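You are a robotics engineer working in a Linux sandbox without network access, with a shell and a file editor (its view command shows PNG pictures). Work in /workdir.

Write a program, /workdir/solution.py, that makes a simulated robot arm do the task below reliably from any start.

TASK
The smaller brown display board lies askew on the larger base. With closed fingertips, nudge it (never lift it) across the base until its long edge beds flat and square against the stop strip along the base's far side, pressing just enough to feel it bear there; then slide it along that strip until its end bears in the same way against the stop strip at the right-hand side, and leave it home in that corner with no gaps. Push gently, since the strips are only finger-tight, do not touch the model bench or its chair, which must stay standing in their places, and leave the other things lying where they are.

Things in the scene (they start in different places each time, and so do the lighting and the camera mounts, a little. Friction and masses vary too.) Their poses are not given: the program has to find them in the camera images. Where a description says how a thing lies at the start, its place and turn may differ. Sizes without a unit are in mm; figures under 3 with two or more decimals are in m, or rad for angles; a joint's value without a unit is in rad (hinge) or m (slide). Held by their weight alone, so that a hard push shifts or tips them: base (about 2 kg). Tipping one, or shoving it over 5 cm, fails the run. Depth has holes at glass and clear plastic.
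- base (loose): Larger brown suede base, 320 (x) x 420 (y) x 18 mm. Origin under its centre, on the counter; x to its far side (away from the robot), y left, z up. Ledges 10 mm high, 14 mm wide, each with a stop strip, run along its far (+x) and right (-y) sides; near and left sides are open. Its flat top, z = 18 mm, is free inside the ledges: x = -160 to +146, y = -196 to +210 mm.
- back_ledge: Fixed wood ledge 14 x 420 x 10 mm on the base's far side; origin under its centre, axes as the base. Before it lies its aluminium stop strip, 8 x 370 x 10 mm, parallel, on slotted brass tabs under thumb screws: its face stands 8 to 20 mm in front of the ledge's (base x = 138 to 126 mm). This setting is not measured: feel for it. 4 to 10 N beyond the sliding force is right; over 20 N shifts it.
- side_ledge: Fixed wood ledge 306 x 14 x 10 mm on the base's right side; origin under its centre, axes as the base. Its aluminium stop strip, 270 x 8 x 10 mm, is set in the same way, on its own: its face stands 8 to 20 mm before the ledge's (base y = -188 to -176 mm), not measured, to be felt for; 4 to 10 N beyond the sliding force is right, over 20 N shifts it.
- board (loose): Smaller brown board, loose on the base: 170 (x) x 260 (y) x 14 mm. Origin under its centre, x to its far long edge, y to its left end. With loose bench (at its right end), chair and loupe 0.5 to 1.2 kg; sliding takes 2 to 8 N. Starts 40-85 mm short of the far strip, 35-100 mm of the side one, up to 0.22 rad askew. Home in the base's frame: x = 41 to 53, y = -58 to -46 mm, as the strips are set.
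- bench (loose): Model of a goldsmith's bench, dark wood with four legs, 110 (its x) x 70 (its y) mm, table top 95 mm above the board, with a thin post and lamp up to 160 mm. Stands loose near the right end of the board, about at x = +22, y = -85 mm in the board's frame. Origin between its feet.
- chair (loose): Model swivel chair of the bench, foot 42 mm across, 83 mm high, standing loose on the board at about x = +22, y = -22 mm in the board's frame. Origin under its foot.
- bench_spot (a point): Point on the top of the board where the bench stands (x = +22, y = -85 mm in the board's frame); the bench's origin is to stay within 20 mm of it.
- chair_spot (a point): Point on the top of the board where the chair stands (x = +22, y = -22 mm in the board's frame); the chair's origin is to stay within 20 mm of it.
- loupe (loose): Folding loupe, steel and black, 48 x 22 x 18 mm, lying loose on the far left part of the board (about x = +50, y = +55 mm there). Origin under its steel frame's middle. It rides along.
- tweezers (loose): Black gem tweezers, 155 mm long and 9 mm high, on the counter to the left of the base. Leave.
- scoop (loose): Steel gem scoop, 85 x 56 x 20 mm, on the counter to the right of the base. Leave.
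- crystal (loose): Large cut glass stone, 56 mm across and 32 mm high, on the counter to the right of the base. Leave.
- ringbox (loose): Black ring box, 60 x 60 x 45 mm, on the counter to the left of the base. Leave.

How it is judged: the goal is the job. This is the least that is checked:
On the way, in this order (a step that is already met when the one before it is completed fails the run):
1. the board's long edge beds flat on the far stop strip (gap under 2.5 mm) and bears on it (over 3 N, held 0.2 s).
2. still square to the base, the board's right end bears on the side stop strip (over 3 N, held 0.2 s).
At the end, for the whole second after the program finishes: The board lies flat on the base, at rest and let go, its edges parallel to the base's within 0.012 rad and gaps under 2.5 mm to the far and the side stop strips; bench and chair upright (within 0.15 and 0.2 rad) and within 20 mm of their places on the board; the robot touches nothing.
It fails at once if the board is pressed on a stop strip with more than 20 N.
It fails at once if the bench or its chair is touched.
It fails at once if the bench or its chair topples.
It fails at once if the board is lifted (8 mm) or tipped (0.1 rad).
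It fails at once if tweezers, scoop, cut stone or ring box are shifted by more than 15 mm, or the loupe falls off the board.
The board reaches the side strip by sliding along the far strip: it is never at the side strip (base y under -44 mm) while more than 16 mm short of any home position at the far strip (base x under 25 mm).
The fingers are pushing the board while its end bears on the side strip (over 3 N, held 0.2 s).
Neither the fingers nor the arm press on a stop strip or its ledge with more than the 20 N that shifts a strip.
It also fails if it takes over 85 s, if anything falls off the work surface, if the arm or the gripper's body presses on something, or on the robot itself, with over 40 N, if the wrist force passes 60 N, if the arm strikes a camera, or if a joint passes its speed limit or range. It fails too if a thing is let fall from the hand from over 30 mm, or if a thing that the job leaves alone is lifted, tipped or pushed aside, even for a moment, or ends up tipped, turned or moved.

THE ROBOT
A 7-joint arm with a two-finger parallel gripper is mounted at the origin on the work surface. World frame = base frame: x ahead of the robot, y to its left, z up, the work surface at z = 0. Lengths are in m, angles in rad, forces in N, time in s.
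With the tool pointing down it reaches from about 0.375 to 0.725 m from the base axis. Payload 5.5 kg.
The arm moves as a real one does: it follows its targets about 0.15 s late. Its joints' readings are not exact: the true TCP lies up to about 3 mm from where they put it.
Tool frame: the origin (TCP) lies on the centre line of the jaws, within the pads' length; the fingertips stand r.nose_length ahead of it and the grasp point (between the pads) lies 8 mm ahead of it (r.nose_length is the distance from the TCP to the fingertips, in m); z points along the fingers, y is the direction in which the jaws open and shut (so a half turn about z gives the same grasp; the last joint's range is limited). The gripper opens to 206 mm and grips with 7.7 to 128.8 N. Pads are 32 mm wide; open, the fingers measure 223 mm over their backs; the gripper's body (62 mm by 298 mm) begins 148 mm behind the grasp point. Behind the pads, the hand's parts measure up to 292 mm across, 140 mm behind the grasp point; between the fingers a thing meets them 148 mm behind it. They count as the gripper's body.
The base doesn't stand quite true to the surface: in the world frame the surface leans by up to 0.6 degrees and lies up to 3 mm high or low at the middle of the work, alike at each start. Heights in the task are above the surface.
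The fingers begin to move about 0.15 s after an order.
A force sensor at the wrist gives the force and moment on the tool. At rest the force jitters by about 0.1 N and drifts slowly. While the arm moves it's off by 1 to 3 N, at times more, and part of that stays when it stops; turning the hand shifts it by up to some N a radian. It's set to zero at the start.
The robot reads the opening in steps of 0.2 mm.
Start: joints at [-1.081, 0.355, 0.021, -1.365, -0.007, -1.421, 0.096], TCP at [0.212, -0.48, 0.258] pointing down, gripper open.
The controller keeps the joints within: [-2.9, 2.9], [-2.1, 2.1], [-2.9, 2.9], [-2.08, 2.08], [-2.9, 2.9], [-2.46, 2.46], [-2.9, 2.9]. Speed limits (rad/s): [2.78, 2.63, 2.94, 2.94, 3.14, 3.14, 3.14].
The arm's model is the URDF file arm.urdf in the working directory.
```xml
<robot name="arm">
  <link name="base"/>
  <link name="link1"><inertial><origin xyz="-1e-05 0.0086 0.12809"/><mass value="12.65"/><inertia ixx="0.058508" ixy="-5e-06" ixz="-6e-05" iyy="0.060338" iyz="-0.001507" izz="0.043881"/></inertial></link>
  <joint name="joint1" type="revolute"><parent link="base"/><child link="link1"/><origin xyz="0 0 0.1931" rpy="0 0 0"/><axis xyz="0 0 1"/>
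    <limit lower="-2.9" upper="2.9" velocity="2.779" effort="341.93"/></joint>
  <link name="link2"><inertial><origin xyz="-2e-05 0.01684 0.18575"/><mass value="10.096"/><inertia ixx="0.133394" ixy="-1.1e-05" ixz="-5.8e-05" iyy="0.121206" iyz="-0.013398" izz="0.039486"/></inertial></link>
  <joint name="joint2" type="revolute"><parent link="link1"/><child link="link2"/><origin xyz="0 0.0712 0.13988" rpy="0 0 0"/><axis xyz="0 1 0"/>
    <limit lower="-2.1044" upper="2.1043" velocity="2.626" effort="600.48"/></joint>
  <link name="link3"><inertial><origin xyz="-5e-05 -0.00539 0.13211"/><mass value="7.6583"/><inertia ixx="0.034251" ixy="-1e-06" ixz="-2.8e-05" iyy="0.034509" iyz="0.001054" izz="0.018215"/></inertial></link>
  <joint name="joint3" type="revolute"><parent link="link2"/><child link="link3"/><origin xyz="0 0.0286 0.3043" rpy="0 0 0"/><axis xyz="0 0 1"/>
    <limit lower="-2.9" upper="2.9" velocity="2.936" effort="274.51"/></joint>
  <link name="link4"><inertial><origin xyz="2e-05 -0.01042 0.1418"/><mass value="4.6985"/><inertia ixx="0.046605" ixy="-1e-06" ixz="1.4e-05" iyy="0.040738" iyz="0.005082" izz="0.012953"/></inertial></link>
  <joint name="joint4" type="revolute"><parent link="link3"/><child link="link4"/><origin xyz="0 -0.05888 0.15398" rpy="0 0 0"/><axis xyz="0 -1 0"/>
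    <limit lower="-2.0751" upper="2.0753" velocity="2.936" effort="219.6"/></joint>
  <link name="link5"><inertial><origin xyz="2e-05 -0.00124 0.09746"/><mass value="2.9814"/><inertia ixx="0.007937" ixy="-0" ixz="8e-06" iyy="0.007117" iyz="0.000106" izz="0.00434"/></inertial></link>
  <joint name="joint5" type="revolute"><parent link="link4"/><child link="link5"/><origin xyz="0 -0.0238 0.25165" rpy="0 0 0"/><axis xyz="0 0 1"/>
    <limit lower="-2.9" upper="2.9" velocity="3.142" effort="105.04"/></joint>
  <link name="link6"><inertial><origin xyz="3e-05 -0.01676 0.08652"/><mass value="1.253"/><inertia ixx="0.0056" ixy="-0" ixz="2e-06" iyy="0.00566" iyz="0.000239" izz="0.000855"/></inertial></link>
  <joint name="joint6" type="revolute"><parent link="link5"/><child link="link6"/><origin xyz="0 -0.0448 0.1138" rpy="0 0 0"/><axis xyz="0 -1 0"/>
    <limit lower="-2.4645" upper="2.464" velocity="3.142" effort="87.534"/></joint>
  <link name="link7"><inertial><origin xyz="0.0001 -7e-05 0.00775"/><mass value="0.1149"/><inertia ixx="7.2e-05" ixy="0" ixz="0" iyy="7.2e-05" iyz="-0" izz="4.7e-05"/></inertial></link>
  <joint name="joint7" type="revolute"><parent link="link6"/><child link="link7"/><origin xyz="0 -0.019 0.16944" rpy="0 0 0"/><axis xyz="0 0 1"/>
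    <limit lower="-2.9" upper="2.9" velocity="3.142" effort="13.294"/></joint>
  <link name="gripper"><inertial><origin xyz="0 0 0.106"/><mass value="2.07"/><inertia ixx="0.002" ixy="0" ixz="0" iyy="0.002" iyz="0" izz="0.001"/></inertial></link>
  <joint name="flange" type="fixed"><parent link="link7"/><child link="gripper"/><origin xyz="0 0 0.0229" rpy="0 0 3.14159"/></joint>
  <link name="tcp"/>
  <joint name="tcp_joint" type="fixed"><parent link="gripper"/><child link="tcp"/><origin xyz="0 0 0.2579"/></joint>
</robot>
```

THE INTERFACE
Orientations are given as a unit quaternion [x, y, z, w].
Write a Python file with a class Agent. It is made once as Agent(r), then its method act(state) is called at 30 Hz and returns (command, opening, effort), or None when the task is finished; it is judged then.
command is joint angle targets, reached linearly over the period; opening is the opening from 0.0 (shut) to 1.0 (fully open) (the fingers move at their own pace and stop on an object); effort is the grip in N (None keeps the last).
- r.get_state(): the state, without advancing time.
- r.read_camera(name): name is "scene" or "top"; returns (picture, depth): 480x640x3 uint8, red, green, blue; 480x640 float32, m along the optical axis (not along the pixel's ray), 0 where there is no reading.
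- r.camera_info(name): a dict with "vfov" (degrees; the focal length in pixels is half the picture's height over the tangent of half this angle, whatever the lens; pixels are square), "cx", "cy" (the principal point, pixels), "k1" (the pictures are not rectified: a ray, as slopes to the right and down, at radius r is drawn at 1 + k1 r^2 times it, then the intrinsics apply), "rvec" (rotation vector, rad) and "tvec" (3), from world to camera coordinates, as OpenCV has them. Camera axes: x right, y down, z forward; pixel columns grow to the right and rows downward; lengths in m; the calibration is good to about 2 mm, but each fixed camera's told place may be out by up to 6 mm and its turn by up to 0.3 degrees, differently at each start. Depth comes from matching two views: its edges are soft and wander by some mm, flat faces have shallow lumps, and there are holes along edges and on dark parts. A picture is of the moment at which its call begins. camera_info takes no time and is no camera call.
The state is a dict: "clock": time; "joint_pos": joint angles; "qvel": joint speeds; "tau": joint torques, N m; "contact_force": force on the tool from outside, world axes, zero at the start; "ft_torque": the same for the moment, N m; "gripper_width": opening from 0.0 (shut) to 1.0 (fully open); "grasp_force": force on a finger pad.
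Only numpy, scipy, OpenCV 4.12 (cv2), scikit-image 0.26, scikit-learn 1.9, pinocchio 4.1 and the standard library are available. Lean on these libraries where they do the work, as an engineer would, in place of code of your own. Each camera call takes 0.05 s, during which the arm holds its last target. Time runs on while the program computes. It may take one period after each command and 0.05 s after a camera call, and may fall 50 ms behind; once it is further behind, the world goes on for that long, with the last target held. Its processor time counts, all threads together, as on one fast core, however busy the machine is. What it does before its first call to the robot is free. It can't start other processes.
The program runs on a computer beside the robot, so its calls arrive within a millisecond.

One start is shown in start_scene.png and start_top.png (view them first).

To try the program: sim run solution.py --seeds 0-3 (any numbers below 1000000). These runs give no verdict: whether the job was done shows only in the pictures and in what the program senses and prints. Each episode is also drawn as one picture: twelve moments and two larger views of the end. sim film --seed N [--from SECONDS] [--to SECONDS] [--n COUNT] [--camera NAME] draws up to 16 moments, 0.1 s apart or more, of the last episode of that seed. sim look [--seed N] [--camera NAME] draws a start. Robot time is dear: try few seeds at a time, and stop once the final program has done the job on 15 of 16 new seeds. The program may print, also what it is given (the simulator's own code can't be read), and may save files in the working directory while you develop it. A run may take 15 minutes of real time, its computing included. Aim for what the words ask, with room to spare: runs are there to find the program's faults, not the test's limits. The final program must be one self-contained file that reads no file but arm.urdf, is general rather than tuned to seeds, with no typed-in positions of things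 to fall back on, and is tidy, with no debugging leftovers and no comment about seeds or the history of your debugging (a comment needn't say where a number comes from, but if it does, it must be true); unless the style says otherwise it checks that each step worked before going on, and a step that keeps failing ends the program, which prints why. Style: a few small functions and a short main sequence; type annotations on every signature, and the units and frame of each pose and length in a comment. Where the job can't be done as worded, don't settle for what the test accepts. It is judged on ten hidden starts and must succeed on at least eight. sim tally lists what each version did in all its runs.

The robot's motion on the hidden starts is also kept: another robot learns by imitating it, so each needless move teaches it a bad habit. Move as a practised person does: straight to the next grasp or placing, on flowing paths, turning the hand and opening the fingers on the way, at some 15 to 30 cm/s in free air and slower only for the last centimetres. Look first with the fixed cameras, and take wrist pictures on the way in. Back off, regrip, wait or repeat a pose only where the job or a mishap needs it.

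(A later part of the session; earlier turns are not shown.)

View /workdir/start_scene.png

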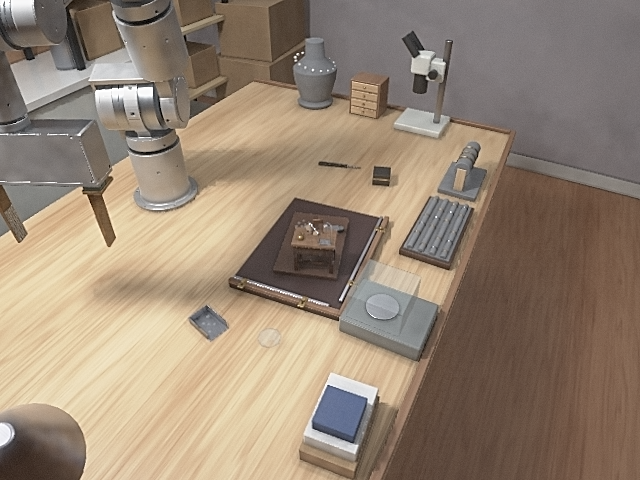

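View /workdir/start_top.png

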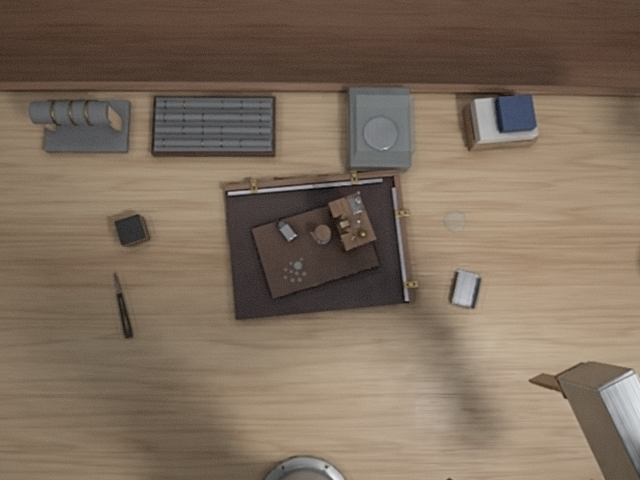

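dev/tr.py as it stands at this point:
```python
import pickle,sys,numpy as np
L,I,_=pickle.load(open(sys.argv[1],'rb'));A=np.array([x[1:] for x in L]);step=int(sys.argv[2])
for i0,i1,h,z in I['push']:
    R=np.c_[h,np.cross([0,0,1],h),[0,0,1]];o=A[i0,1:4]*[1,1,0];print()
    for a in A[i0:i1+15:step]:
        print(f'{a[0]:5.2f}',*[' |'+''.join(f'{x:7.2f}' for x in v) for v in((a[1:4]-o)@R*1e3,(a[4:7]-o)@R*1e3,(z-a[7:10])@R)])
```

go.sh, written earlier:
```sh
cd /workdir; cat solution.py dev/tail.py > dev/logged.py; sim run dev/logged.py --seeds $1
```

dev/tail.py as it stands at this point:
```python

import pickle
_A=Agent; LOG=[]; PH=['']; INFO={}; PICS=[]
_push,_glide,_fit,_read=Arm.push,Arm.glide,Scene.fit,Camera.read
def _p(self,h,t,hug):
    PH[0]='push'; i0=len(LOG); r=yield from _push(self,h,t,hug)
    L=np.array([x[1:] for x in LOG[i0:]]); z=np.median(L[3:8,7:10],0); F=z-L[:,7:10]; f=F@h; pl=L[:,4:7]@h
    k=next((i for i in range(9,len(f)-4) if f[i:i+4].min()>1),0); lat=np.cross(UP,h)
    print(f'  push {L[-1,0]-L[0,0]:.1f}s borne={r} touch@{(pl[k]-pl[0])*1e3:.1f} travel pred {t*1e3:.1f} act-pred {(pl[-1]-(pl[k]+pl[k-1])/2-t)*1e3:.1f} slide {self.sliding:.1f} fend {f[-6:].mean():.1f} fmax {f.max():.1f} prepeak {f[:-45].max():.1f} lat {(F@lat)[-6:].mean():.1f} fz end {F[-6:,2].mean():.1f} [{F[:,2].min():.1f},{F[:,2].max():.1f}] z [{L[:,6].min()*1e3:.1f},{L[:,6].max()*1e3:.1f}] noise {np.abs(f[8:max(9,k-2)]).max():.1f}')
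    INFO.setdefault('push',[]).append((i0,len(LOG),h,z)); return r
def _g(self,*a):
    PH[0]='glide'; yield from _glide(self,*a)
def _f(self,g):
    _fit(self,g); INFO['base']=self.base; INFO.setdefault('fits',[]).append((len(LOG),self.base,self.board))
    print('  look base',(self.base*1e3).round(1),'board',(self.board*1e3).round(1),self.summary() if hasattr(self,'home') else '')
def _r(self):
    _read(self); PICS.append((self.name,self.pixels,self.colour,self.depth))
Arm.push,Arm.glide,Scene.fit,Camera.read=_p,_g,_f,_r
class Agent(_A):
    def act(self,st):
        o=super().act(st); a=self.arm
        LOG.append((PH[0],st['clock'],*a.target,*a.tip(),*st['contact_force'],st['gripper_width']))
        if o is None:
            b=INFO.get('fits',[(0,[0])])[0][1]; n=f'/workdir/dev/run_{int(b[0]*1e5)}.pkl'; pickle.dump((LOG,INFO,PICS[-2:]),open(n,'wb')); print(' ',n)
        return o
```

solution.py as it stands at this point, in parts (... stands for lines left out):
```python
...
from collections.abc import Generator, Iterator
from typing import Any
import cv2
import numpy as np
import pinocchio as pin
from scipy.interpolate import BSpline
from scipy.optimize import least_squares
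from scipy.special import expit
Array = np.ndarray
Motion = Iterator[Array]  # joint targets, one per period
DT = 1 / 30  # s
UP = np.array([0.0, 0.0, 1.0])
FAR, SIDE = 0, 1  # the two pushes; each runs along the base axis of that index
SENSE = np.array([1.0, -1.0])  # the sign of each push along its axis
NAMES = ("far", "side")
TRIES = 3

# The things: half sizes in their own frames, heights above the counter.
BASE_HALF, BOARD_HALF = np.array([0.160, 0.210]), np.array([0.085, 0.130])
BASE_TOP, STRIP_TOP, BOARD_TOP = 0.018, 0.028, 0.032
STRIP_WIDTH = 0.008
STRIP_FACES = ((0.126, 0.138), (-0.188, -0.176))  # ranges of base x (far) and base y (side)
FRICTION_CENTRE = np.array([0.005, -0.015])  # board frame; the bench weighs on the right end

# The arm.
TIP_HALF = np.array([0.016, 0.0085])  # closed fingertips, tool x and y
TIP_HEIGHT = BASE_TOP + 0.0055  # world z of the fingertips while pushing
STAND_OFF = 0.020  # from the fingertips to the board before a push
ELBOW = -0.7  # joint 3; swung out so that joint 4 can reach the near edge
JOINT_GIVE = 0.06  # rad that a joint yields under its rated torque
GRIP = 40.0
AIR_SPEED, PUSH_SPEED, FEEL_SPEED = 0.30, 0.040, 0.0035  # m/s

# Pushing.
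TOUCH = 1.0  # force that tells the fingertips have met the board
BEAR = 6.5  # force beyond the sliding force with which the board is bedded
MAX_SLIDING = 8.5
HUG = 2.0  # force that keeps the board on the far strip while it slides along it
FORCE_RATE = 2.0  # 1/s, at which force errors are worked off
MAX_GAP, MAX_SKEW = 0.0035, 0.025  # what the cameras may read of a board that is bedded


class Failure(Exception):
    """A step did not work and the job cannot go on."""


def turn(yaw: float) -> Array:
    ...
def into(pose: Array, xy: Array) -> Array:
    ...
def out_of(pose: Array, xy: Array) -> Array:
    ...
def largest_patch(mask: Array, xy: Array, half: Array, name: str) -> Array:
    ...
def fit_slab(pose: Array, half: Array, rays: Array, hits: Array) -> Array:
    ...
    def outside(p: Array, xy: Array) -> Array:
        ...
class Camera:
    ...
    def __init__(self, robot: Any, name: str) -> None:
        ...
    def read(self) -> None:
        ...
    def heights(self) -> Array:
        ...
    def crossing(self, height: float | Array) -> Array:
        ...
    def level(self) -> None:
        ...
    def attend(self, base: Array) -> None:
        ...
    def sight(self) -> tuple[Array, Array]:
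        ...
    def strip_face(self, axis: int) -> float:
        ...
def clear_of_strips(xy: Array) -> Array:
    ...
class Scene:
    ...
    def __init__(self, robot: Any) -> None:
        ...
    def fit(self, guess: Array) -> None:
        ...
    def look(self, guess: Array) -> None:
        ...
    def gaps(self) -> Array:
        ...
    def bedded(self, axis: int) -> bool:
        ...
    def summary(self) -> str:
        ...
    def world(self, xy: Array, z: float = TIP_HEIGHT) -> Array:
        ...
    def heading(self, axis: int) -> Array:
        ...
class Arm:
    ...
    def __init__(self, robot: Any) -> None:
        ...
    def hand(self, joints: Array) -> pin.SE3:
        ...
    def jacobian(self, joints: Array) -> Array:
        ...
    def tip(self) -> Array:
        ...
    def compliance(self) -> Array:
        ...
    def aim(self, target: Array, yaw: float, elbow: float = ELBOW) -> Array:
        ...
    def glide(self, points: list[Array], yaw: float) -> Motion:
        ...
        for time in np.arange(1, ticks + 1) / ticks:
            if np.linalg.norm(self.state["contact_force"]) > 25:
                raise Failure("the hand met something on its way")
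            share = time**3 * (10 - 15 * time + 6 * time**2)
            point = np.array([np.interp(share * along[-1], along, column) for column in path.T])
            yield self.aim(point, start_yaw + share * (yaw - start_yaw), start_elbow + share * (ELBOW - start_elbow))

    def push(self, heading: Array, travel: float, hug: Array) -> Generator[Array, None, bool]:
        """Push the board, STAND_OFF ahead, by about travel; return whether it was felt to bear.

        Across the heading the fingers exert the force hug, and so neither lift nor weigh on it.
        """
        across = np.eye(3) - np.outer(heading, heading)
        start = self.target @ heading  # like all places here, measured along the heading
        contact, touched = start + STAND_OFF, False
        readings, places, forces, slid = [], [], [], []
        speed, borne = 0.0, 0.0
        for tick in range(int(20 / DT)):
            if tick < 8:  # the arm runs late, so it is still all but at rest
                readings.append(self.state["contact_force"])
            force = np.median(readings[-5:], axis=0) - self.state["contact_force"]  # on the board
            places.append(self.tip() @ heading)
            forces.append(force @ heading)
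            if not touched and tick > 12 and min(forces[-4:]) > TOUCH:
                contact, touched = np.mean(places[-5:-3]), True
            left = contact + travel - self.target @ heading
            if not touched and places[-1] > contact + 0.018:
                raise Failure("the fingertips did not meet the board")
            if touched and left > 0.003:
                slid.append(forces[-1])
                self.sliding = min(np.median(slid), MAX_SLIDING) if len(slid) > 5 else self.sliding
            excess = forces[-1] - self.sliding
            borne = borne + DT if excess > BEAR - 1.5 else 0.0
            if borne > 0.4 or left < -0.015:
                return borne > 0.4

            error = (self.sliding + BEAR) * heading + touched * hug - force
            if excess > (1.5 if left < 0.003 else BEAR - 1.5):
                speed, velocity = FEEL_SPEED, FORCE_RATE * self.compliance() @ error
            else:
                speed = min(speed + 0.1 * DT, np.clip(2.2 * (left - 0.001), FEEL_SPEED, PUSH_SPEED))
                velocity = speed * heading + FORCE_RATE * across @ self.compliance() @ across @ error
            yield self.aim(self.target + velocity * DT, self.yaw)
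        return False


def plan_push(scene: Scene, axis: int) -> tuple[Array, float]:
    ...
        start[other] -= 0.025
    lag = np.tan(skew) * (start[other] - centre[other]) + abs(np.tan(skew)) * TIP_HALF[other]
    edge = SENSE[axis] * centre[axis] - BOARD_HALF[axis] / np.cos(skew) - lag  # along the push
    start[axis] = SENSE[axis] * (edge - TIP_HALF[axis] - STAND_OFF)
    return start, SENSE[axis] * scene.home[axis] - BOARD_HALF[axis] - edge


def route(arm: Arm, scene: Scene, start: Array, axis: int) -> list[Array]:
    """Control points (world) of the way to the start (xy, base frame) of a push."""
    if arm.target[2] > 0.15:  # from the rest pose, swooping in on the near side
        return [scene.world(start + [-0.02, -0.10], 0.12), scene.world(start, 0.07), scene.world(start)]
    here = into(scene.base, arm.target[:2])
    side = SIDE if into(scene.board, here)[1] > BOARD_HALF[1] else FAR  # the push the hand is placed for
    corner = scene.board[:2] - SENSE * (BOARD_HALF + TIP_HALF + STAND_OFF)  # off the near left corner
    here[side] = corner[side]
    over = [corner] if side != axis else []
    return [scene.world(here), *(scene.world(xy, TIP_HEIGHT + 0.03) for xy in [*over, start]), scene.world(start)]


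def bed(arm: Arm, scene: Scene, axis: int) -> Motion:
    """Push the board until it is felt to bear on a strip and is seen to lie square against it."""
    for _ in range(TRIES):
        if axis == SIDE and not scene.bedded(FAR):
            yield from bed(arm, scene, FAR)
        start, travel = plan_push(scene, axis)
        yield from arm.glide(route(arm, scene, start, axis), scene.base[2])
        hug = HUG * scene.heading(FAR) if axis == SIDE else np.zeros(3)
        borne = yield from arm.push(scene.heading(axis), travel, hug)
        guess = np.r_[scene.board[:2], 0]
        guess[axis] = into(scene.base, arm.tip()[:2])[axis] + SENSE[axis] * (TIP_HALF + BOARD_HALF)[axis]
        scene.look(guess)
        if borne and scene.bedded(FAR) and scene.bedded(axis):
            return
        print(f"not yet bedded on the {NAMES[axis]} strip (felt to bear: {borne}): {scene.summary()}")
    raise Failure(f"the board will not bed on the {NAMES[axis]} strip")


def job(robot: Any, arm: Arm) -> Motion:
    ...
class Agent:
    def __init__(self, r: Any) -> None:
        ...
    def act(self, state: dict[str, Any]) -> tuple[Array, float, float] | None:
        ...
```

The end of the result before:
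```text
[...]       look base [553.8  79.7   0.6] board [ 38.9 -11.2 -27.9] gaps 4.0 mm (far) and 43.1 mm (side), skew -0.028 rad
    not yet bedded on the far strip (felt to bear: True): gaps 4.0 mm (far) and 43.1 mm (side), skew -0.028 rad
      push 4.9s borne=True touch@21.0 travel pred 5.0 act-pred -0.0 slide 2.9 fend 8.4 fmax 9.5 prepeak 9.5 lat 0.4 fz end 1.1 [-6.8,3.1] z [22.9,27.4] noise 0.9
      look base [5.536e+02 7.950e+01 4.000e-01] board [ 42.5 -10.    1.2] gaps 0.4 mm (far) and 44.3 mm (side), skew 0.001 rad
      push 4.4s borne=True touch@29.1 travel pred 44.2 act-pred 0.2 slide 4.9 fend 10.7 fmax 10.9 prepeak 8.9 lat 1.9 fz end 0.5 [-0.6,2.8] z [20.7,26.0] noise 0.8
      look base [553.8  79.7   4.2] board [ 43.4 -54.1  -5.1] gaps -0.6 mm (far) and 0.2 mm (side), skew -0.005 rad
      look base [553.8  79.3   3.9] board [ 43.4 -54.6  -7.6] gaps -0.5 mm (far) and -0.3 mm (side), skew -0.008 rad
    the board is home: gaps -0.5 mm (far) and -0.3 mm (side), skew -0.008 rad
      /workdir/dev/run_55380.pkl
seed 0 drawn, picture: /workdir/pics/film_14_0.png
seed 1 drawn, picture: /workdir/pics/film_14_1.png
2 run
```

```bash
cd /workdir; python3 dev/tr.py dev/run_57723.pkl 3
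```

View /workdir/pics/film_14_0.png

```text

 3.33  |   0.00   0.00  23.50  |  -1.42  -0.59  24.90  |  -0.72   0.21   0.48
 3.42  |   1.00   0.00  23.50  |  -0.78  -0.13  24.23  |  -0.24   0.19   0.06
 3.52  |   3.00   0.01  23.50  |   0.05   0.57  24.24  |  -0.15  -0.07   0.18
 3.62  |   6.00   0.00  23.50  |   1.88   1.68  24.18  |   0.23   0.10   0.64
 3.73  |   9.89   0.00  23.50  |   5.48   2.38  23.95  |  -0.04  -0.06   0.36
 3.83  |  13.89   0.01  23.50  |   8.68   1.89  23.74  |  -0.51   0.12   0.07
 3.92  |  17.89   0.00  23.49  |  12.14   1.02  23.56  |  -0.02  -0.12   0.38
 4.03  |  21.89   0.02  23.49  |  16.02   0.35  23.46  |  -0.12  -0.52  -0.03
 4.12  |  25.89   0.07  23.51  |  18.60   0.13  23.32  |   7.87  -1.44  -4.55
 4.22  |  29.89   0.13  23.56  |  21.66   0.05  23.22  |   7.13  -1.63  -5.29
 4.33  |  33.89   0.18  23.59  |  25.86   0.13  23.27  |   6.18  -1.37  -2.08
 4.42  |  37.89   0.23  23.60  |  30.36   0.21  23.33  |   4.29  -1.20   0.32
 4.53  |  41.89   0.30  23.58  |  34.64   0.26  23.34  |   3.25  -1.50   1.10
 4.62  |  45.89   0.36  23.56  |  38.93   0.32  23.39  |   2.73  -0.96   1.96
 4.72  |  49.89   0.41  23.54  |  43.02   0.42  23.44  |   2.77  -1.38   1.86
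 4.83  |  53.89   0.46  23.52  |  47.04   0.50  23.46  |   2.81  -1.36   2.15
 4.92  |  57.87   0.53  23.49  |  51.05   0.56  23.45  |   2.61  -1.58   1.94
 5.03  |  61.25   0.59  23.47  |  55.02   0.61  23.44  |   3.17  -1.22   1.46
 5.12  |  63.94   0.63  23.46  |  58.72   0.62  23.43  |   4.74  -0.73   0.02
 5.22  |  66.08   0.66  23.45  |  62.10   0.50  23.47  |   2.55  -0.86   1.53
 5.33  |  67.78   0.71  23.43  |  64.87   0.40  23.49  |   2.48  -1.28   2.51
 5.42  |  69.14   0.77  23.41  |  66.63   0.42  23.48  |   3.09  -1.02   1.58
 5.53  |  70.22   0.80  23.39  |  68.12   0.50  23.48  |   2.83  -0.65   1.49
 5.62  |  71.08   0.85  23.37  |  69.45   0.61  23.48  |   2.88  -1.12   1.87
 5.72  |  71.76   0.89  23.35  |  70.48   0.69  23.47  |   2.50  -0.71   1.60
 5.83  |  72.30   0.93  23.34  |  71.19   0.73  23.45  |   3.42  -0.91   0.85
 5.92  |  72.73   0.98  23.33  |  71.74   0.75  23.43  |   3.75  -0.96  -0.17
 6.03  |  73.00   1.02  23.37  |  72.06   0.76  23.41  |   5.59  -0.98  -1.36
 6.12  |  73.18   1.06  23.43  |  72.08   0.76  23.39  |   6.97  -0.95  -2.54
 6.22  |  73.31   1.10  23.49  |  72.11   0.77  23.41  |   7.29  -0.64  -2.14
 6.33  |  73.43   1.12  23.53  |  72.13   0.77  23.42  |   7.65  -0.38  -1.87
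 6.42  |  73.54   1.13  23.57  |  72.16   0.78  23.43  |   7.90  -0.39  -1.35
 6.53  |  73.62   1.15  23.60  |  72.17   0.78  23.44  |   8.21  -0.41  -1.11
 6.62  |  73.69   1.17  23.63  |  72.18   0.78  23.44  |   8.55  -0.38  -1.11
 6.72  |  73.76   1.18  23.65  |  72.21   0.78  23.45  |   8.30  -0.32  -0.93
 6.83  |  73.82   1.20  23.67  |  72.21   0.78  23.46  |   8.58  -0.38  -0.82
 6.92  |  73.83   1.20  23.68  |  72.21   0.78  23.46  |   8.90  -0.40  -0.55
 7.12  |  72.52   1.12  23.71  |  72.24   0.78  23.47  |   8.96  -0.06  -0.51
 7.22  |  68.11  -0.54  24.33  |  72.24   0.78  23.47  |   8.98  -0.23  -0.59
 7.33  |  62.29  -6.91  26.66  |  71.58   0.20  23.16  |  -0.84  -0.24   0.31
 7.42  |  57.36 -17.99  30.30  |  68.50  -2.99  23.09  |  -1.21  -1.77   0.92

 8.12  |   0.00   0.00  23.50  |   0.87  -1.16  27.81  |   0.15   0.02   0.21
 8.22  |   1.00   0.00  23.50  |   0.57  -1.13  24.87  |   0.02  -0.11   0.00
 8.32  |   3.00  -0.01  23.50  |   0.18  -1.13  23.68  |  -0.05   0.44  -0.40
 8.43  |   6.00  -0.02  23.51  |   0.08  -0.96  22.96  |   0.73   0.01  -0.09
 8.53  |   9.89  -0.01  23.50  |   3.49  -0.58  22.89  |   0.31  -0.39   0.49
 8.62  |  13.39  -0.01  23.50  |   8.08   0.02  23.40  |  -0.07   0.46   0.50
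 8.72  |  16.18  -0.01  23.50  |  12.33   0.11  23.67  |  -0.71  -0.36  -0.31
 8.82  |  18.40   0.01  23.50  |  15.46  -0.28  23.56  |  -0.24  -0.36   0.51
 8.93  |  20.16   0.02  23.50  |  17.43  -0.56  23.40  |   0.01  -0.04  -0.20
 9.03  |  21.57   0.01  23.50  |  19.09  -0.53  23.41  |   0.12   0.26  -0.10
 9.12  |  22.68  -0.04  23.52  |  19.35  -0.52  23.36  |   7.95   0.44  -4.46
 9.22  |  22.72  -0.08  23.59  |  19.42  -0.52  23.29  |  12.23   0.45  -9.13
 9.32  |  22.72  -0.12  23.68  |  19.45  -0.53  23.29  |  14.17  -0.19 -10.82
 9.43  |  22.90  -0.13  23.80  |  19.44  -0.53  23.30  |  13.68  -0.38 -10.31
 9.53  |  23.58  -0.15  23.90  |  19.44  -0.53  23.32  |  13.35  -0.14  -9.16
 9.62  |  24.15  -0.28  23.96  |  19.96  -0.64  23.45  |  11.47   3.41  -3.25
 9.72  |  24.52  -0.44  24.02  |  20.47  -0.89  23.42  |  12.06   2.67  -4.45
 9.82  |  24.73  -0.61  24.11  |  21.02  -1.10  23.44  |  11.28   3.94  -3.25
 9.93  |  24.96  -0.78  24.20  |  21.51  -1.33  23.47  |  10.14   3.59  -1.79
10.03  |  25.31  -0.95  24.21  |  21.98  -1.51  23.54  |   8.40   3.72   1.79
10.12  |  25.66  -1.10  24.19  |  22.51  -1.71  23.59  |   7.48   3.70   3.14
10.22  |  26.01  -1.26  24.17  |  23.05  -1.96  23.57  |   7.65   3.83   2.99
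10.32  |  26.36  -1.42  24.15  |  23.45  -2.16  23.56  |   7.10   3.22   2.86
10.43  |  26.71  -1.56  24.13  |  23.78  -2.33  23.58  |   6.86   3.57   3.08
10.53  |  27.06  -1.70  24.10  |  24.14  -2.53  23.57  |   6.93   3.11   2.90
10.62  |  27.41  -1.83  24.08  |  24.51  -2.71  23.57  |   6.96   3.16   2.79
10.72  |  27.76  -1.95  24.07  |  24.86  -2.88  23.57  |   7.04   3.05   2.38
10.82  |  28.11  -2.08  24.05  |  25.20  -3.05  23.57  |   7.23   2.78   1.94
10.93  |  28.46  -2.22  24.06  |  25.37  -3.09  23.55  |   8.67   2.94  -0.50
11.03  |  28.78  -2.33  24.10  |  25.39  -3.10  23.54  |  10.33   2.13  -1.83
11.12  |  29.13  -2.46  24.12  |  25.70  -3.23  23.56  |   9.52   3.30  -0.43
11.22  |  29.48  -2.60  24.13  |  26.16  -3.41  23.56  |   8.83   2.97   0.59
11.32  |  29.83  -2.74  24.12  |  26.61  -3.58  23.58  |   8.89   3.18   1.50
11.43  |  30.18  -2.87  24.12  |  26.96  -3.76  23.58  |   8.94   2.87   1.53
11.53  |  30.45  -2.97  24.16  |  26.98  -3.77  23.56  |  10.85   2.32  -1.12
11.62  |  30.63  -3.06  24.23  |  26.99  -3.77  23.57  |  12.17   1.60  -1.96
11.72  |  30.77  -3.12  24.28  |  27.00  -3.78  23.58  |  12.72   1.06  -1.55
11.82  |  30.89  -3.16  24.32  |  27.00  -3.79  23.59  |  12.90   0.62  -0.99
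11.93  |  30.99  -3.19  24.35  |  27.01  -3.81  23.60  |  13.34   0.47  -0.49
12.03  |  31.08  -3.20  24.37  |  27.01  -3.83  23.61  |  13.53   0.28   0.11
12.12  |  31.15  -3.20  24.39  |  27.02  -3.83  23.61  |  13.63   0.04   0.10
12.22  |  31.20  -3.19  24.40  |  27.02  -3.84  23.62  |  14.14  -0.06   0.16
12.32  |  31.25  -3.19  24.41  |  27.02  -3.84  23.62  |  14.20  -0.06   0.15
12.43  |  31.28  -3.19  24.42  |  27.02  -3.84  23.62  |  14.23  -0.15   0.26
12.53  |  31.28  -3.18  24.42  |  27.02  -3.84  23.62  |  14.44   0.01   0.21
12.72  |  30.11  -3.10  24.39  |  27.02  -3.84  23.62  |  14.58  -0.13  -0.07
12.82  |  25.87  -1.38  24.50  |  27.02  -3.84  23.62  |  14.46  -0.07  -0.02
12.93  |  20.14   6.04  25.42  |  26.77  -3.92  23.46  |  -0.09   0.68  -0.09
13.03  |  15.68  20.11  27.41  |  25.17  -1.50  22.98  |  -1.73   2.17   0.35

14.29  |   0.00   0.00  23.50  |  -0.82  -2.46  26.47  |   0.04  -0.11   0.85
14.39  |   1.00  -0.00  23.50  |  -0.92  -2.87  25.22  |  -0.00   0.02   0.26
14.49  |   3.00   0.00  23.51  |  -0.81  -2.13  25.18  |   0.17   0.03  -0.12
14.59  |   6.00   0.01  23.51  |   0.19  -0.53  24.98  |   0.41  -0.24   0.03
14.69  |   9.89   0.02  23.51  |   3.17  -0.27  23.79  |   0.40  -0.20   0.14
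14.79  |  13.89   0.02  23.52  |   7.64  -0.91  21.76  |   0.05  -0.24  -0.18
14.89  |  17.89   0.01  23.50  |  12.30  -1.50  20.25  |  -0.48  -0.09   0.64
14.99  |  21.89  -0.00  23.50  |  15.96  -1.21  20.89  |  -0.02   0.17   0.19
15.09  |  25.89  -0.01  23.50  |  19.05  -0.55  22.34  |   0.27   0.37  -0.43
15.19  |  29.89  -0.01  23.50  |  22.34  -0.19  23.23  |   0.32  -0.34  -0.51
15.29  |  33.89  -0.04  23.48  |  25.80  -0.19  23.43  |   3.02   0.10   2.07
15.39  |  37.89  -0.00  23.48  |  29.27  -0.22  23.41  |   4.91   0.14   0.12
15.49  |  41.89   0.07  23.50  |  32.90  -0.23  23.43  |   5.55   0.71  -0.06
15.59  |  45.89   0.15  23.52  |  36.80  -0.19  23.45  |   5.18   0.03   0.55
15.69  |  49.89   0.25  23.54  |  41.06  -0.15  23.45  |   6.10   0.11  -0.17
15.79  |  53.89   0.32  23.56  |  44.81  -0.14  23.48  |   6.50   0.60   0.45
15.89  |  57.89   0.36  23.57  |  48.64  -0.12  23.49  |   6.91   1.46   0.02
15.99  |  61.89   0.37  23.58  |  52.87  -0.11  23.50  |   6.78   1.90  -0.87
16.09  |  65.89   0.41  23.60  |  56.63  -0.10  23.52  |   7.17   1.52  -0.61
16.19  |  69.89   0.44  23.61  |  60.59  -0.09  23.55  |   6.51   1.24   0.23
16.29  |  73.89   0.46  23.62  |  64.76  -0.08  23.55  |   6.97   1.83  -1.42
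16.39  |  77.89   0.46  23.63  |  68.63  -0.07  23.58  |   6.30   2.44  -0.33
16.49  |  81.89   0.47  23.65  |  72.67  -0.06  23.58  |   7.60   1.85  -1.18
16.59  |  85.79   0.47  23.66  |  76.61  -0.05  23.61  |   7.00   2.23  -0.37
16.69  |  88.97   0.47  23.66  |  80.62  -0.04  23.62  |   7.60   2.72  -1.16
16.79  |  91.50   0.47  23.67  |  84.35  -0.04  23.64  |   6.77   1.81  -0.28
16.89  |  93.52   0.52  23.70  |  87.47  -0.03  23.65  |   6.72   1.13  -1.22
16.99  |  95.12   0.54  23.71  |  89.89  -0.02  23.66  |   6.43   1.68  -0.80
17.09  |  96.40   0.56  23.73  |  91.77  -0.01  23.67  |   7.11   1.95  -1.54
17.19  |  97.41   0.57  23.75  |  93.26  -0.01  23.68  |   7.03   2.11  -0.81
17.29  |  98.22   0.57  23.75  |  94.47  -0.01  23.68  |   6.80   2.21  -0.70
17.39  |  98.86   0.57  23.76  |  95.43  -0.00  23.69  |   6.66   1.93  -0.58
17.49  |  99.37   0.56  23.76  |  96.20  -0.00  23.69  |   6.48   2.15  -0.30
17.59  |  99.78   0.55  23.76  |  96.80  -0.00  23.70  |   6.72   2.30  -0.07
17.69  | 100.13   0.53  23.75  |  97.28  -0.00  23.70  |   6.67   2.46  -0.06
17.79  | 100.48   0.51  23.75  |  97.67  -0.00  23.70  |   6.77   2.46  -0.27
17.89  | 100.83   0.50  23.75  |  98.01   0.00  23.70  |   7.20   2.34  -0.33
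17.99  | 101.18   0.49  23.75  |  98.36   0.00  23.70  |   6.99   2.18  -0.42
18.09  | 101.53   0.50  23.76  |  98.71   0.00  23.70  |   6.84   2.15  -0.73
18.19  | 101.88   0.50  23.77  |  99.08   0.00  23.71  |   6.68   2.06  -0.40
18.29  | 102.23   0.51  23.77  |  99.44   0.00  23.71  |   6.84   1.81  -0.40
18.39  | 102.58   0.52  23.78  |  99.79   0.00  23.71  |   6.55   1.89  -0.46
18.49  | 102.93   0.53  23.79  | 100.15   0.00  23.71  |   6.65   1.84  -0.50
18.59  | 103.28   0.54  23.80  | 100.51   0.00  23.71  |   6.68   2.00  -0.65
18.69  | 103.63   0.54  23.80  | 100.87   0.01  23.72  |   6.64   2.08  -0.22
18.79  | 103.98   0.54  23.80  | 101.23   0.01  23.72  |   6.68   1.94  -0.28
18.89  | 104.33   0.54  23.81  | 101.58   0.01  23.72  |   6.68   1.79  -0.33
18.99  | 104.68   0.56  23.81  | 101.94   0.01  23.72  |   6.36   1.83  -0.07
19.09  | 105.03   0.57  23.82  | 102.29   0.01  23.72  |   6.33   1.80   0.00
19.19  | 105.34   0.57  23.83  | 102.61   0.01  23.72  |   8.66   2.16  -0.32
19.29  | 105.44   0.54  23.80  | 102.65   0.01  23.77  |  11.49   2.32   2.98
19.39  | 105.45   0.49  23.76  | 102.67   0.00  23.76  |  13.47   2.38   2.50
19.49  | 105.40   0.43  23.71  | 102.68   0.01  23.76  |  14.38   2.32   2.80
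19.59  | 105.30   0.37  23.66  | 102.70   0.01  23.76  |  15.58   2.66   2.70
19.69  | 105.14   0.30  23.61  | 102.70   0.01  23.75  |  16.23   2.71   2.26
19.89  | 104.59   0.30  23.62  | 102.71   0.01  23.75  |  16.86   3.08   1.53
19.99  | 101.38   0.29  23.98  | 102.71   0.01  23.75  |  16.88   2.95   1.62
20.09  |  95.05   0.27  26.72  | 102.70   0.02  23.75  |  16.98   2.45   1.84
20.19  |  88.38   0.25  34.50  | 102.36   0.74  24.25  |   0.17   0.43   0.40
20.29  |  83.91   0.24  46.07  |  99.69   0.87  27.59  |  -1.14  -0.05   1.23
```

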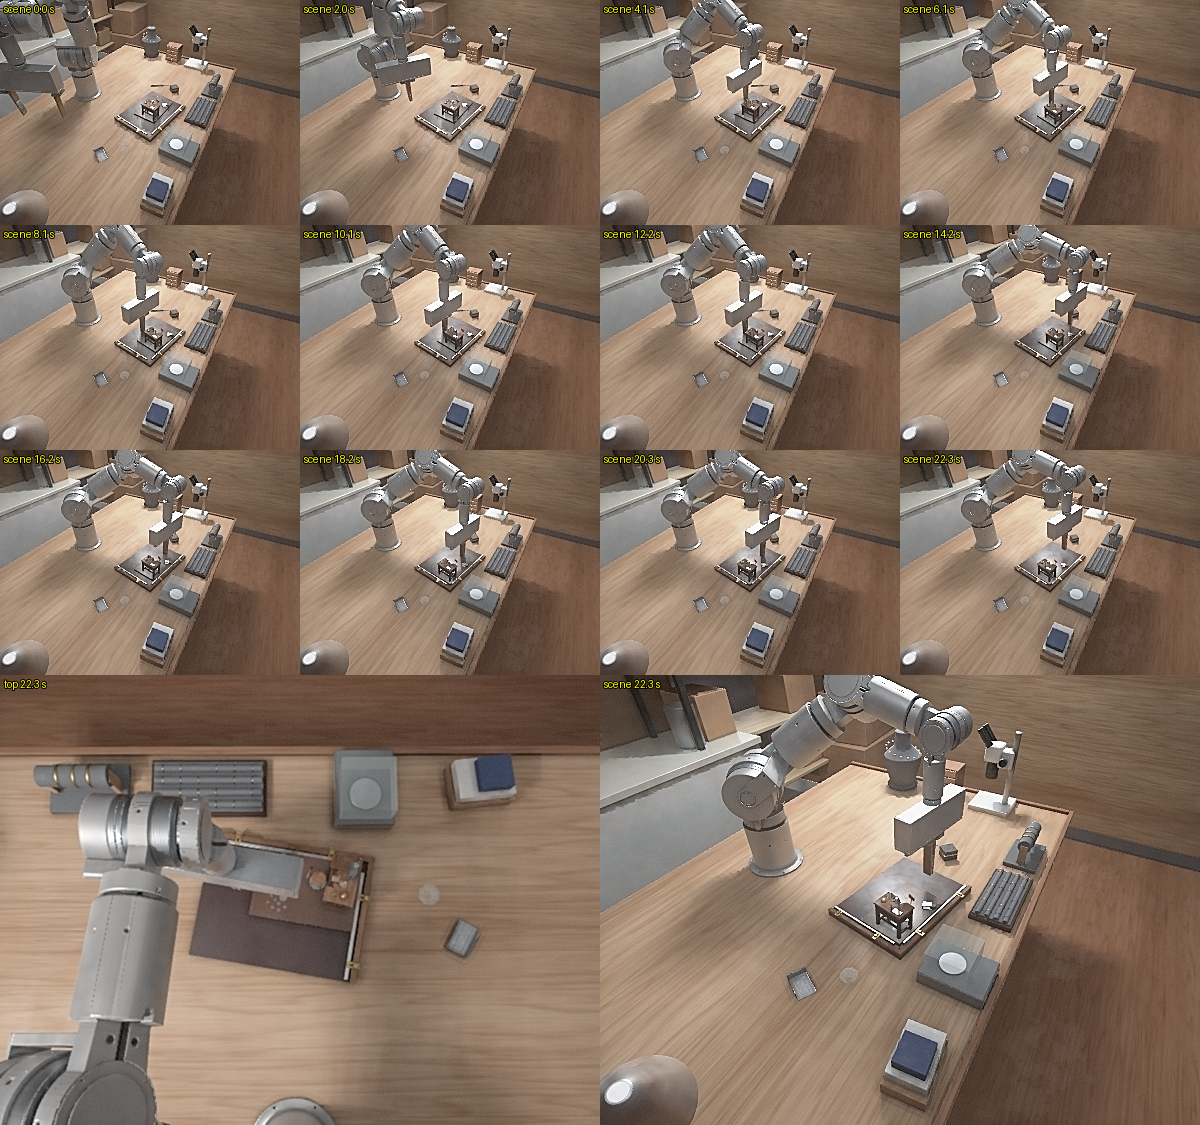

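```bash
cd /workdir; python3 - <<'E'
s=open('solution.py').read()
a=s.index("    def push(self"); b=s.index("def route(")
s=s[:a].rstrip()+'''


class Feel:
    """What the wrist sensor tells of one push. Places are measured along the push's heading."""

    def __init__(self, heading: Array, sliding: float) -> None:
        self.heading, self.sliding = heading, sliding
        self.contact: float | None = None  # the place at which the fingertips met the board
        self.force = self.rate = np.zeros(3)  # on the board, world; N and N/s
        self.excess = self.borne = 0.0  # force beyond the sliding force; s for which it has sufficed
        self.readings, self.places, self.pushes, self.slid = [], [], [], []

    def update(self, reading: Array, place: float, free: bool) -> None:
        """Take in a reading (world); free tells that the board is still short of the strip."""
        self.readings.append(reading)
        self.places.append(place)
        zero = np.median(self.readings[:8][-5:], axis=0)  # the arm runs late, so was all but at rest
        self.force = zero - reading
        self.rate = (self.readings[-3:][0] - reading) / (2 * DT)
        self.pushes.append(self.force @ self.heading)
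        if self.contact is None and len(self.pushes) > 12 and min(self.pushes[-4:]) > TOUCH:
            self.contact = np.mean(self.places[-5:-3])
        push = self.pushes[-1] + SUEDE_FRICTION * self.force[2]  # as if the fingers added no weight
        if self.contact is not None and free:
            self.slid.append(push)
            if len(self.slid) > 10:
                self.sliding = min(np.median(self.slid), MAX_SLIDING)
        self.excess = push - self.sliding
        self.borne = self.borne + DT if self.excess > BEAR - 1.5 else 0.0


def plan_push(scene: Scene, axis: int) -> tuple[Array, float]:
    """Where the fingertips start a push (xy, base frame), and how far they then move the board."""
    centre, skew = scene.board[:2], scene.board[2]
    other = 1 - axis
    start = out_of(scene.board, FRICTION_CENTRE)
    if axis == FAR:  # towards the end that trails, so that the board turns square as it goes
        start[other] += np.clip(FRICTION_RADIUS**2 * skew / max(scene.gaps()[FAR], 0.003), -0.07, 0.07)
    else:  # on the near side, so that the leading end turns into the far strip
        start[other] -= 0.025
    slant = np.tan(skew) * (start[other] - centre[other]) + abs(np.tan(skew)) * TIP_HALF[other]
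    edge = SENSE[axis] * centre[axis] - BOARD_HALF[axis] / np.cos(skew) - slant  # along the push
    start[axis] = SENSE[axis] * (edge - TIP_HALF[axis] - STAND_OFF)
    return start, SENSE[axis] * scene.home[axis] - BOARD_HALF[axis] - edge


def squaring_point(scene: Scene, tip: Array, travel: float) -> Array:
    """Where the fingertips, now at tip, should be after travel for the board to be square (world).

    A fingertip that grips the near edge turns the board by (lever x step) / (radius^2 + lever^2).
    """
    lever = BOARD_HALF[0] + FRICTION_CENTRE[0]
    offset = into(scene.base, tip[:2])[1] - out_of(scene.board, FRICTION_CENTRE)[1]
    leftward = (scene.board[2] * (FRICTION_RADIUS**2 + lever**2) - offset * travel) / lever
    return tip + travel * scene.heading(FAR) - leftward * scene.heading(SIDE)


def look_ahead(arm: Arm, scene: Scene, axis: int) -> None:
    """Find the board, which lies against the fingertips."""
    guess = scene.board * [1, 1, 0.4]
    guess[axis] = into(scene.base, arm.tip()[:2])[axis] + SENSE[axis] * (TIP_HALF + BOARD_HALF)[axis]
    scene.look(guess)


def push(arm: Arm, scene: Scene, axis: int, travel: float) -> Generator[Array, None, bool]:
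    """Push the board, STAND_OFF ahead, by about travel; return whether it was felt to bear."""
    heading, rightward = scene.heading(axis), scene.heading(SIDE)
    across = np.eye(3) - np.outer(heading, heading)
    expected = arm.target @ heading + STAND_OFF  # the place of contact, along the heading
    square = squaring_point(scene, arm.target, travel)  # used by the far push only, like looks
    looks = [gap for gap in LOOK_AT if gap < travel]
    feel, speed, left = Feel(heading, arm.sliding), 0.0, travel
    for _ in range(int(15 / DT)):
        tip = arm.tip()
        feel.update(arm.state["contact_force"], tip @ heading, left > 0.003)
        touched = feel.contact is not None
        left = (feel.contact if touched else expected) + travel - tip @ heading
        if not touched and left < travel - 0.018:
            raise Failure("the fingertips did not meet the board")
        if feel.borne > 0.3 or (touched and left < -0.010):
            break
        if axis == FAR and touched and looks and left < looks[-1]:
            looks.pop()
            look_ahead(arm, scene, FAR)
            square = squaring_point(scene, tip, left)

        hug = HUG * scene.heading(FAR) * (touched and axis == SIDE)
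        error = (feel.sliding + BEAR) * heading + hug - feel.force
        if feel.excess > (1.5 if left < 0.003 else BEAR - 1.5):  # against the strip: build up the force
            speed, velocity = FEEL_SPEED, FORCE_RATE * arm.compliance() @ (error - LAG * feel.rate)
        else:
            ahead = left - LAG * speed
            speed = min(speed + 0.1 * DT, np.clip(2.5 * (ahead - 0.001), FEEL_SPEED, PUSH_SPEED))
            velocity = speed * heading + FORCE_RATE * across @ arm.compliance() @ across @ error
            if axis == FAR and touched:
                slope = (square - arm.target) @ rightward / max(ahead - 0.001, 0.002)
                velocity += speed * np.clip(slope, -1, 1) * rightward
        yield arm.aim(arm.target + velocity * DT, arm.yaw)
    arm.sliding = feel.sliding
    return feel.borne > 0.3


'''+s[b:]
a=s.index("        hug = HUG * scene.heading(FAR) if"); b=s.index("        if borne and scene")
s=s[:a]+"        borne = yield from push(arm, scene, axis, travel)\n        look_ahead(arm, scene, axis)\n"+s[b:]
s=s.replace("weighs on the right end\n","weighs on the right end\nFRICTION_RADIUS = 0.086  # of the board's footprint about that centre, root mean square\nSUEDE_FRICTION = 0.5  # coefficient between board and base, roughly\n")
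s=s.replace("BASE_TOP + 0.0055","BASE_TOP + 0.0065").replace("0.040, 0.0035","0.040, 0.0025").replace("GRIP = 40.0\n","LAG = 0.18  # s by which the arm follows its targets\nGRIP = 40.0\n")
s=s.replace("MAX_GAP, MAX_SKEW","LOOK_AT = (0.008, 0.024)  # distances from the far strip at which the steering is corrected\nMAX_GAP, MAX_SKEW",1)
open('solution.py','w').write(s)
t=open('dev/tail.py').read()
t=t.replace("Arm.push,Arm.glide,Scene","push,Arm.glide,Scene").replace("def _p(self,h,t,hug):\n    PH[0]='push'; i0=len(LOG); r=yield from _push(self,h,t,hug)","def _p(self,sc,ax,t):\n    h=sc.heading(ax); PH[0]='push'; i0=len(LOG); r=yield from _push(self,sc,ax,t)")
open('dev/tail.py','w').write(t)
E
sh dev/go.sh 0-3
```

```text
seed 0: ran (18.73 s, 0.13 s of it while the program computed)
  peaks (forces smoothed over 0.04 s; joint_speed as a share of its limit): {'wrist_N': 14.59, 'joint_speed': 0.51}
  printed:
      look base [ 577.2   29.9 -178.6] board [ -5.3  40.4 105.5] 
      look base [ 577.7   30.4 -180.4] board [24.8 39.1 30.3] gaps 23.0 mm (far) and 89.0 mm (side), skew 0.030 rad
      look base [ 577.3   30.4 -180.9] board [40.3 37.1 -6.6] gaps 7.5 mm (far) and 87.1 mm (side), skew -0.007 rad
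      push 5.8s borne=True touch@19.4 travel pred 54.5 act-pred 1.1 slide 4.5 fend 10.1 fmax 10.2 prepeak 9.6 lat -0.3 fz end -0.1 [-6.3,2.9] z [24.1,26.0] noise 0.5
      look base [ 577.3   31.1 -179.8] board [48.2 34.3 -0.1] gaps -0.4 mm (far) and 84.3 mm (side), skew -0.000 rad
      push 5.5s borne=True touch@25.5 travel pred 84.3 act-pred 0.7 slide 6.7 fend 12.6 fmax 13.1 prepeak 9.7 lat 2.4 fz end 1.2 [-1.6,2.7] z [21.3,27.7] noise 0.6
      look base [ 577.2   30.9 -177.7] board [ 48.3 -48.9  -4. ] gaps -0.5 mm (far) and 1.1 mm (side), skew -0.004 rad
      look base [ 577.4   30.5 -179.3] board [ 48.2 -49.1  -2.5] gaps -0.4 mm (far) and 0.9 mm (side), skew -0.002 rad
    the board is home: gaps -0.4 mm (far) and 0.9 mm (side), skew -0.002 rad
      /workdir/dev/run_57720.pkl
seed 1: ran (18.12 s, 0.12 s of it while the program computed)
  peaks (forces smoothed over 0.04 s; joint_speed as a share of its limit): {'wrist_N': 12.05, 'joint_speed': 0.52}
  printed:
      look base [553.8  78.8   2.8] board [-8.1 -2.5 81.1] 
      look base [553.9  79.6   1.6] board [20.9 -3.5 37.8] gaps 22.0 mm (far) and 50.8 mm (side), skew 0.038 rad
      look base [553.7  79.9   1.6] board [35.3 -4.1 -2.7] gaps 7.5 mm (far) and 50.2 mm (side), skew -0.003 rad
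      push 5.7s borne=True touch@23.0 travel pred 51.7 act-pred 1.2 slide 3.4 fend 9.1 fmax 9.3 prepeak 6.0 lat -0.2 fz end -0.5 [-3.5,1.8] z [24.3,26.2] noise 0.7
      look base [5.537e+02 8.000e+01 4.000e-01] board [42.  -5.4  1.1] gaps 0.8 mm (far) and 48.8 mm (side), skew 0.001 rad
      push 5.0s borne=True touch@29.2 travel pred 48.8 act-pred 0.3 slide 4.5 fend 11.6 fmax 11.9 prepeak 6.5 lat 1.5 fz end 2.4 [-4.4,2.5] z [21.9,27.4] noise 0.6
      look base [554.1  79.4   5.3] board [ 42.5 -54.3  -8.4] gaps 0.4 mm (far) and 0.0 mm (side), skew -0.008 rad
      look base [553.8  79.2   2.7] board [ 42.5 -54.9 -11.2] gaps 0.4 mm (far) and -0.6 mm (side), skew -0.011 rad
    the board is home: gaps 0.4 mm (far) and -0.6 mm (side), skew -0.011 rad
      /workdir/dev/run_55380.pkl
seed 2: ran (18.82 s, 0.15 s of it while the program computed)
  peaks (forces smoothed over 0.04 s; joint_speed as a share of its limit): {'wrist_N': 10.34, 'joint_speed': 0.49}
  printed:
      look base [ 545.6  -59.1 -144.9] board [ -12.8   29.4 -195.2] 
      look base [ 545.5  -59.5 -143.8] board [ 29.   32.3 -53.5] gaps 18.1 mm (far) and 76.7 mm (side), skew -0.053 rad
      look base [ 545.6  -59.7 -144.3] board [ 40.1  36.4 -18.6] gaps 7.0 mm (far) and 80.8 mm (side), skew -0.019 rad
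      push 5.5s borne=True touch@21.3 travel pred 71.1 act-pred -0.4 slide 4.5 fend 10.1 fmax 10.2 prepeak 8.2 lat -0.4 fz end -0.4 [-5.6,2.3] z [24.2,26.5] noise 0.6
      look base [ 545.   -59.1 -143.8] board [46.7 37.2 -4.4] gaps 0.4 mm (far) and 81.6 mm (side), skew -0.004 rad
      push 6.1s borne=True touch@25.5 travel pred 81.7 act-pred 2.7 slide 5.1 fend 10.5 fmax 10.6 prepeak 8.4 lat 1.7 fz end 1.3 [-0.8,3.4] z [21.8,27.0] noise 0.8
      look base [ 545.5  -58.7 -143.9] board [ 48.9 -47.2  -9.8] gaps -1.8 mm (far) and -2.8 mm (side), skew -0.010 rad
      look base [ 545.9  -58.4 -145.2] board [ 48.8 -48.5  -8.6] gaps -1.7 mm (far) and -4.1 mm (side), skew -0.009 rad
    the board is home: gaps -1.7 mm (far) and -4.1 mm (side), skew -0.009 rad
      /workdir/dev/run_54561.pkl
seed 3: ran (18.53 s, 0.13 s of it while the program computed)
  peaks (forces smoothed over 0.04 s; joint_speed as a share of its limit): {'wrist_N': 11.98, 'joint_speed': 0.47}
  printed:
      look base [560.  -26.9  29.1] board [ -31.1   13.  -147. ] 
      look base [559.9 -26.8  30. ] board [26.2 19.4  5.8] gaps 23.8 mm (far) and 66.3 mm (side), skew 0.006 rad
      look base [560.  -26.8  30.3] board [44.5 23.8 11.1] gaps 5.5 mm (far) and 70.7 mm (side), skew 0.011 rad
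      push 6.5s borne=True touch@18.1 travel pred 87.5 act-pred 0.6 slide 4.5 fend 10.1 fmax 10.2 prepeak 7.8 lat -1.2 fz end -0.6 [-4.1,2.6] z [24.1,27.4] noise 1.2
      look base [559.9 -26.8  28.9] board [50.7 26.8 -4.4] gaps -0.7 mm (far) and 73.7 mm (side), skew -0.004 rad
      push 4.8s borne=True touch@20.1 travel pred 73.9 act-pred 0.7 slide 4.7 fend 10.3 fmax 11.5 prepeak 11.3 lat 2.2 fz end -0.2 [-7.2,2.4] z [22.0,27.0] noise 0.7
      look base [560.  -26.4  30.3] board [ 50.4 -48.   -0.5] gaps -0.4 mm (far) and -1.0 mm (side), skew -0.001 rad
      look base [559.4 -26.5  32.5] board [ 50.5 -48.7  -4.2] gaps -0.5 mm (far) and -1.8 mm (side), skew -0.004 rad
    the board is home: gaps -0.5 mm (far) and -1.8 mm (side), skew -0.004 rad
      /workdir/dev/run_55998.pkl
seed 0 drawn, picture: /workdir/pics/film_18_0.png
seed 1 drawn, picture: /workdir/pics/film_18_1.png
seed 2 drawn, picture: /workdir/pics/film_18_2.png
seed 3 drawn, picture: /workdir/pics/film_18_3.png
4 run
```

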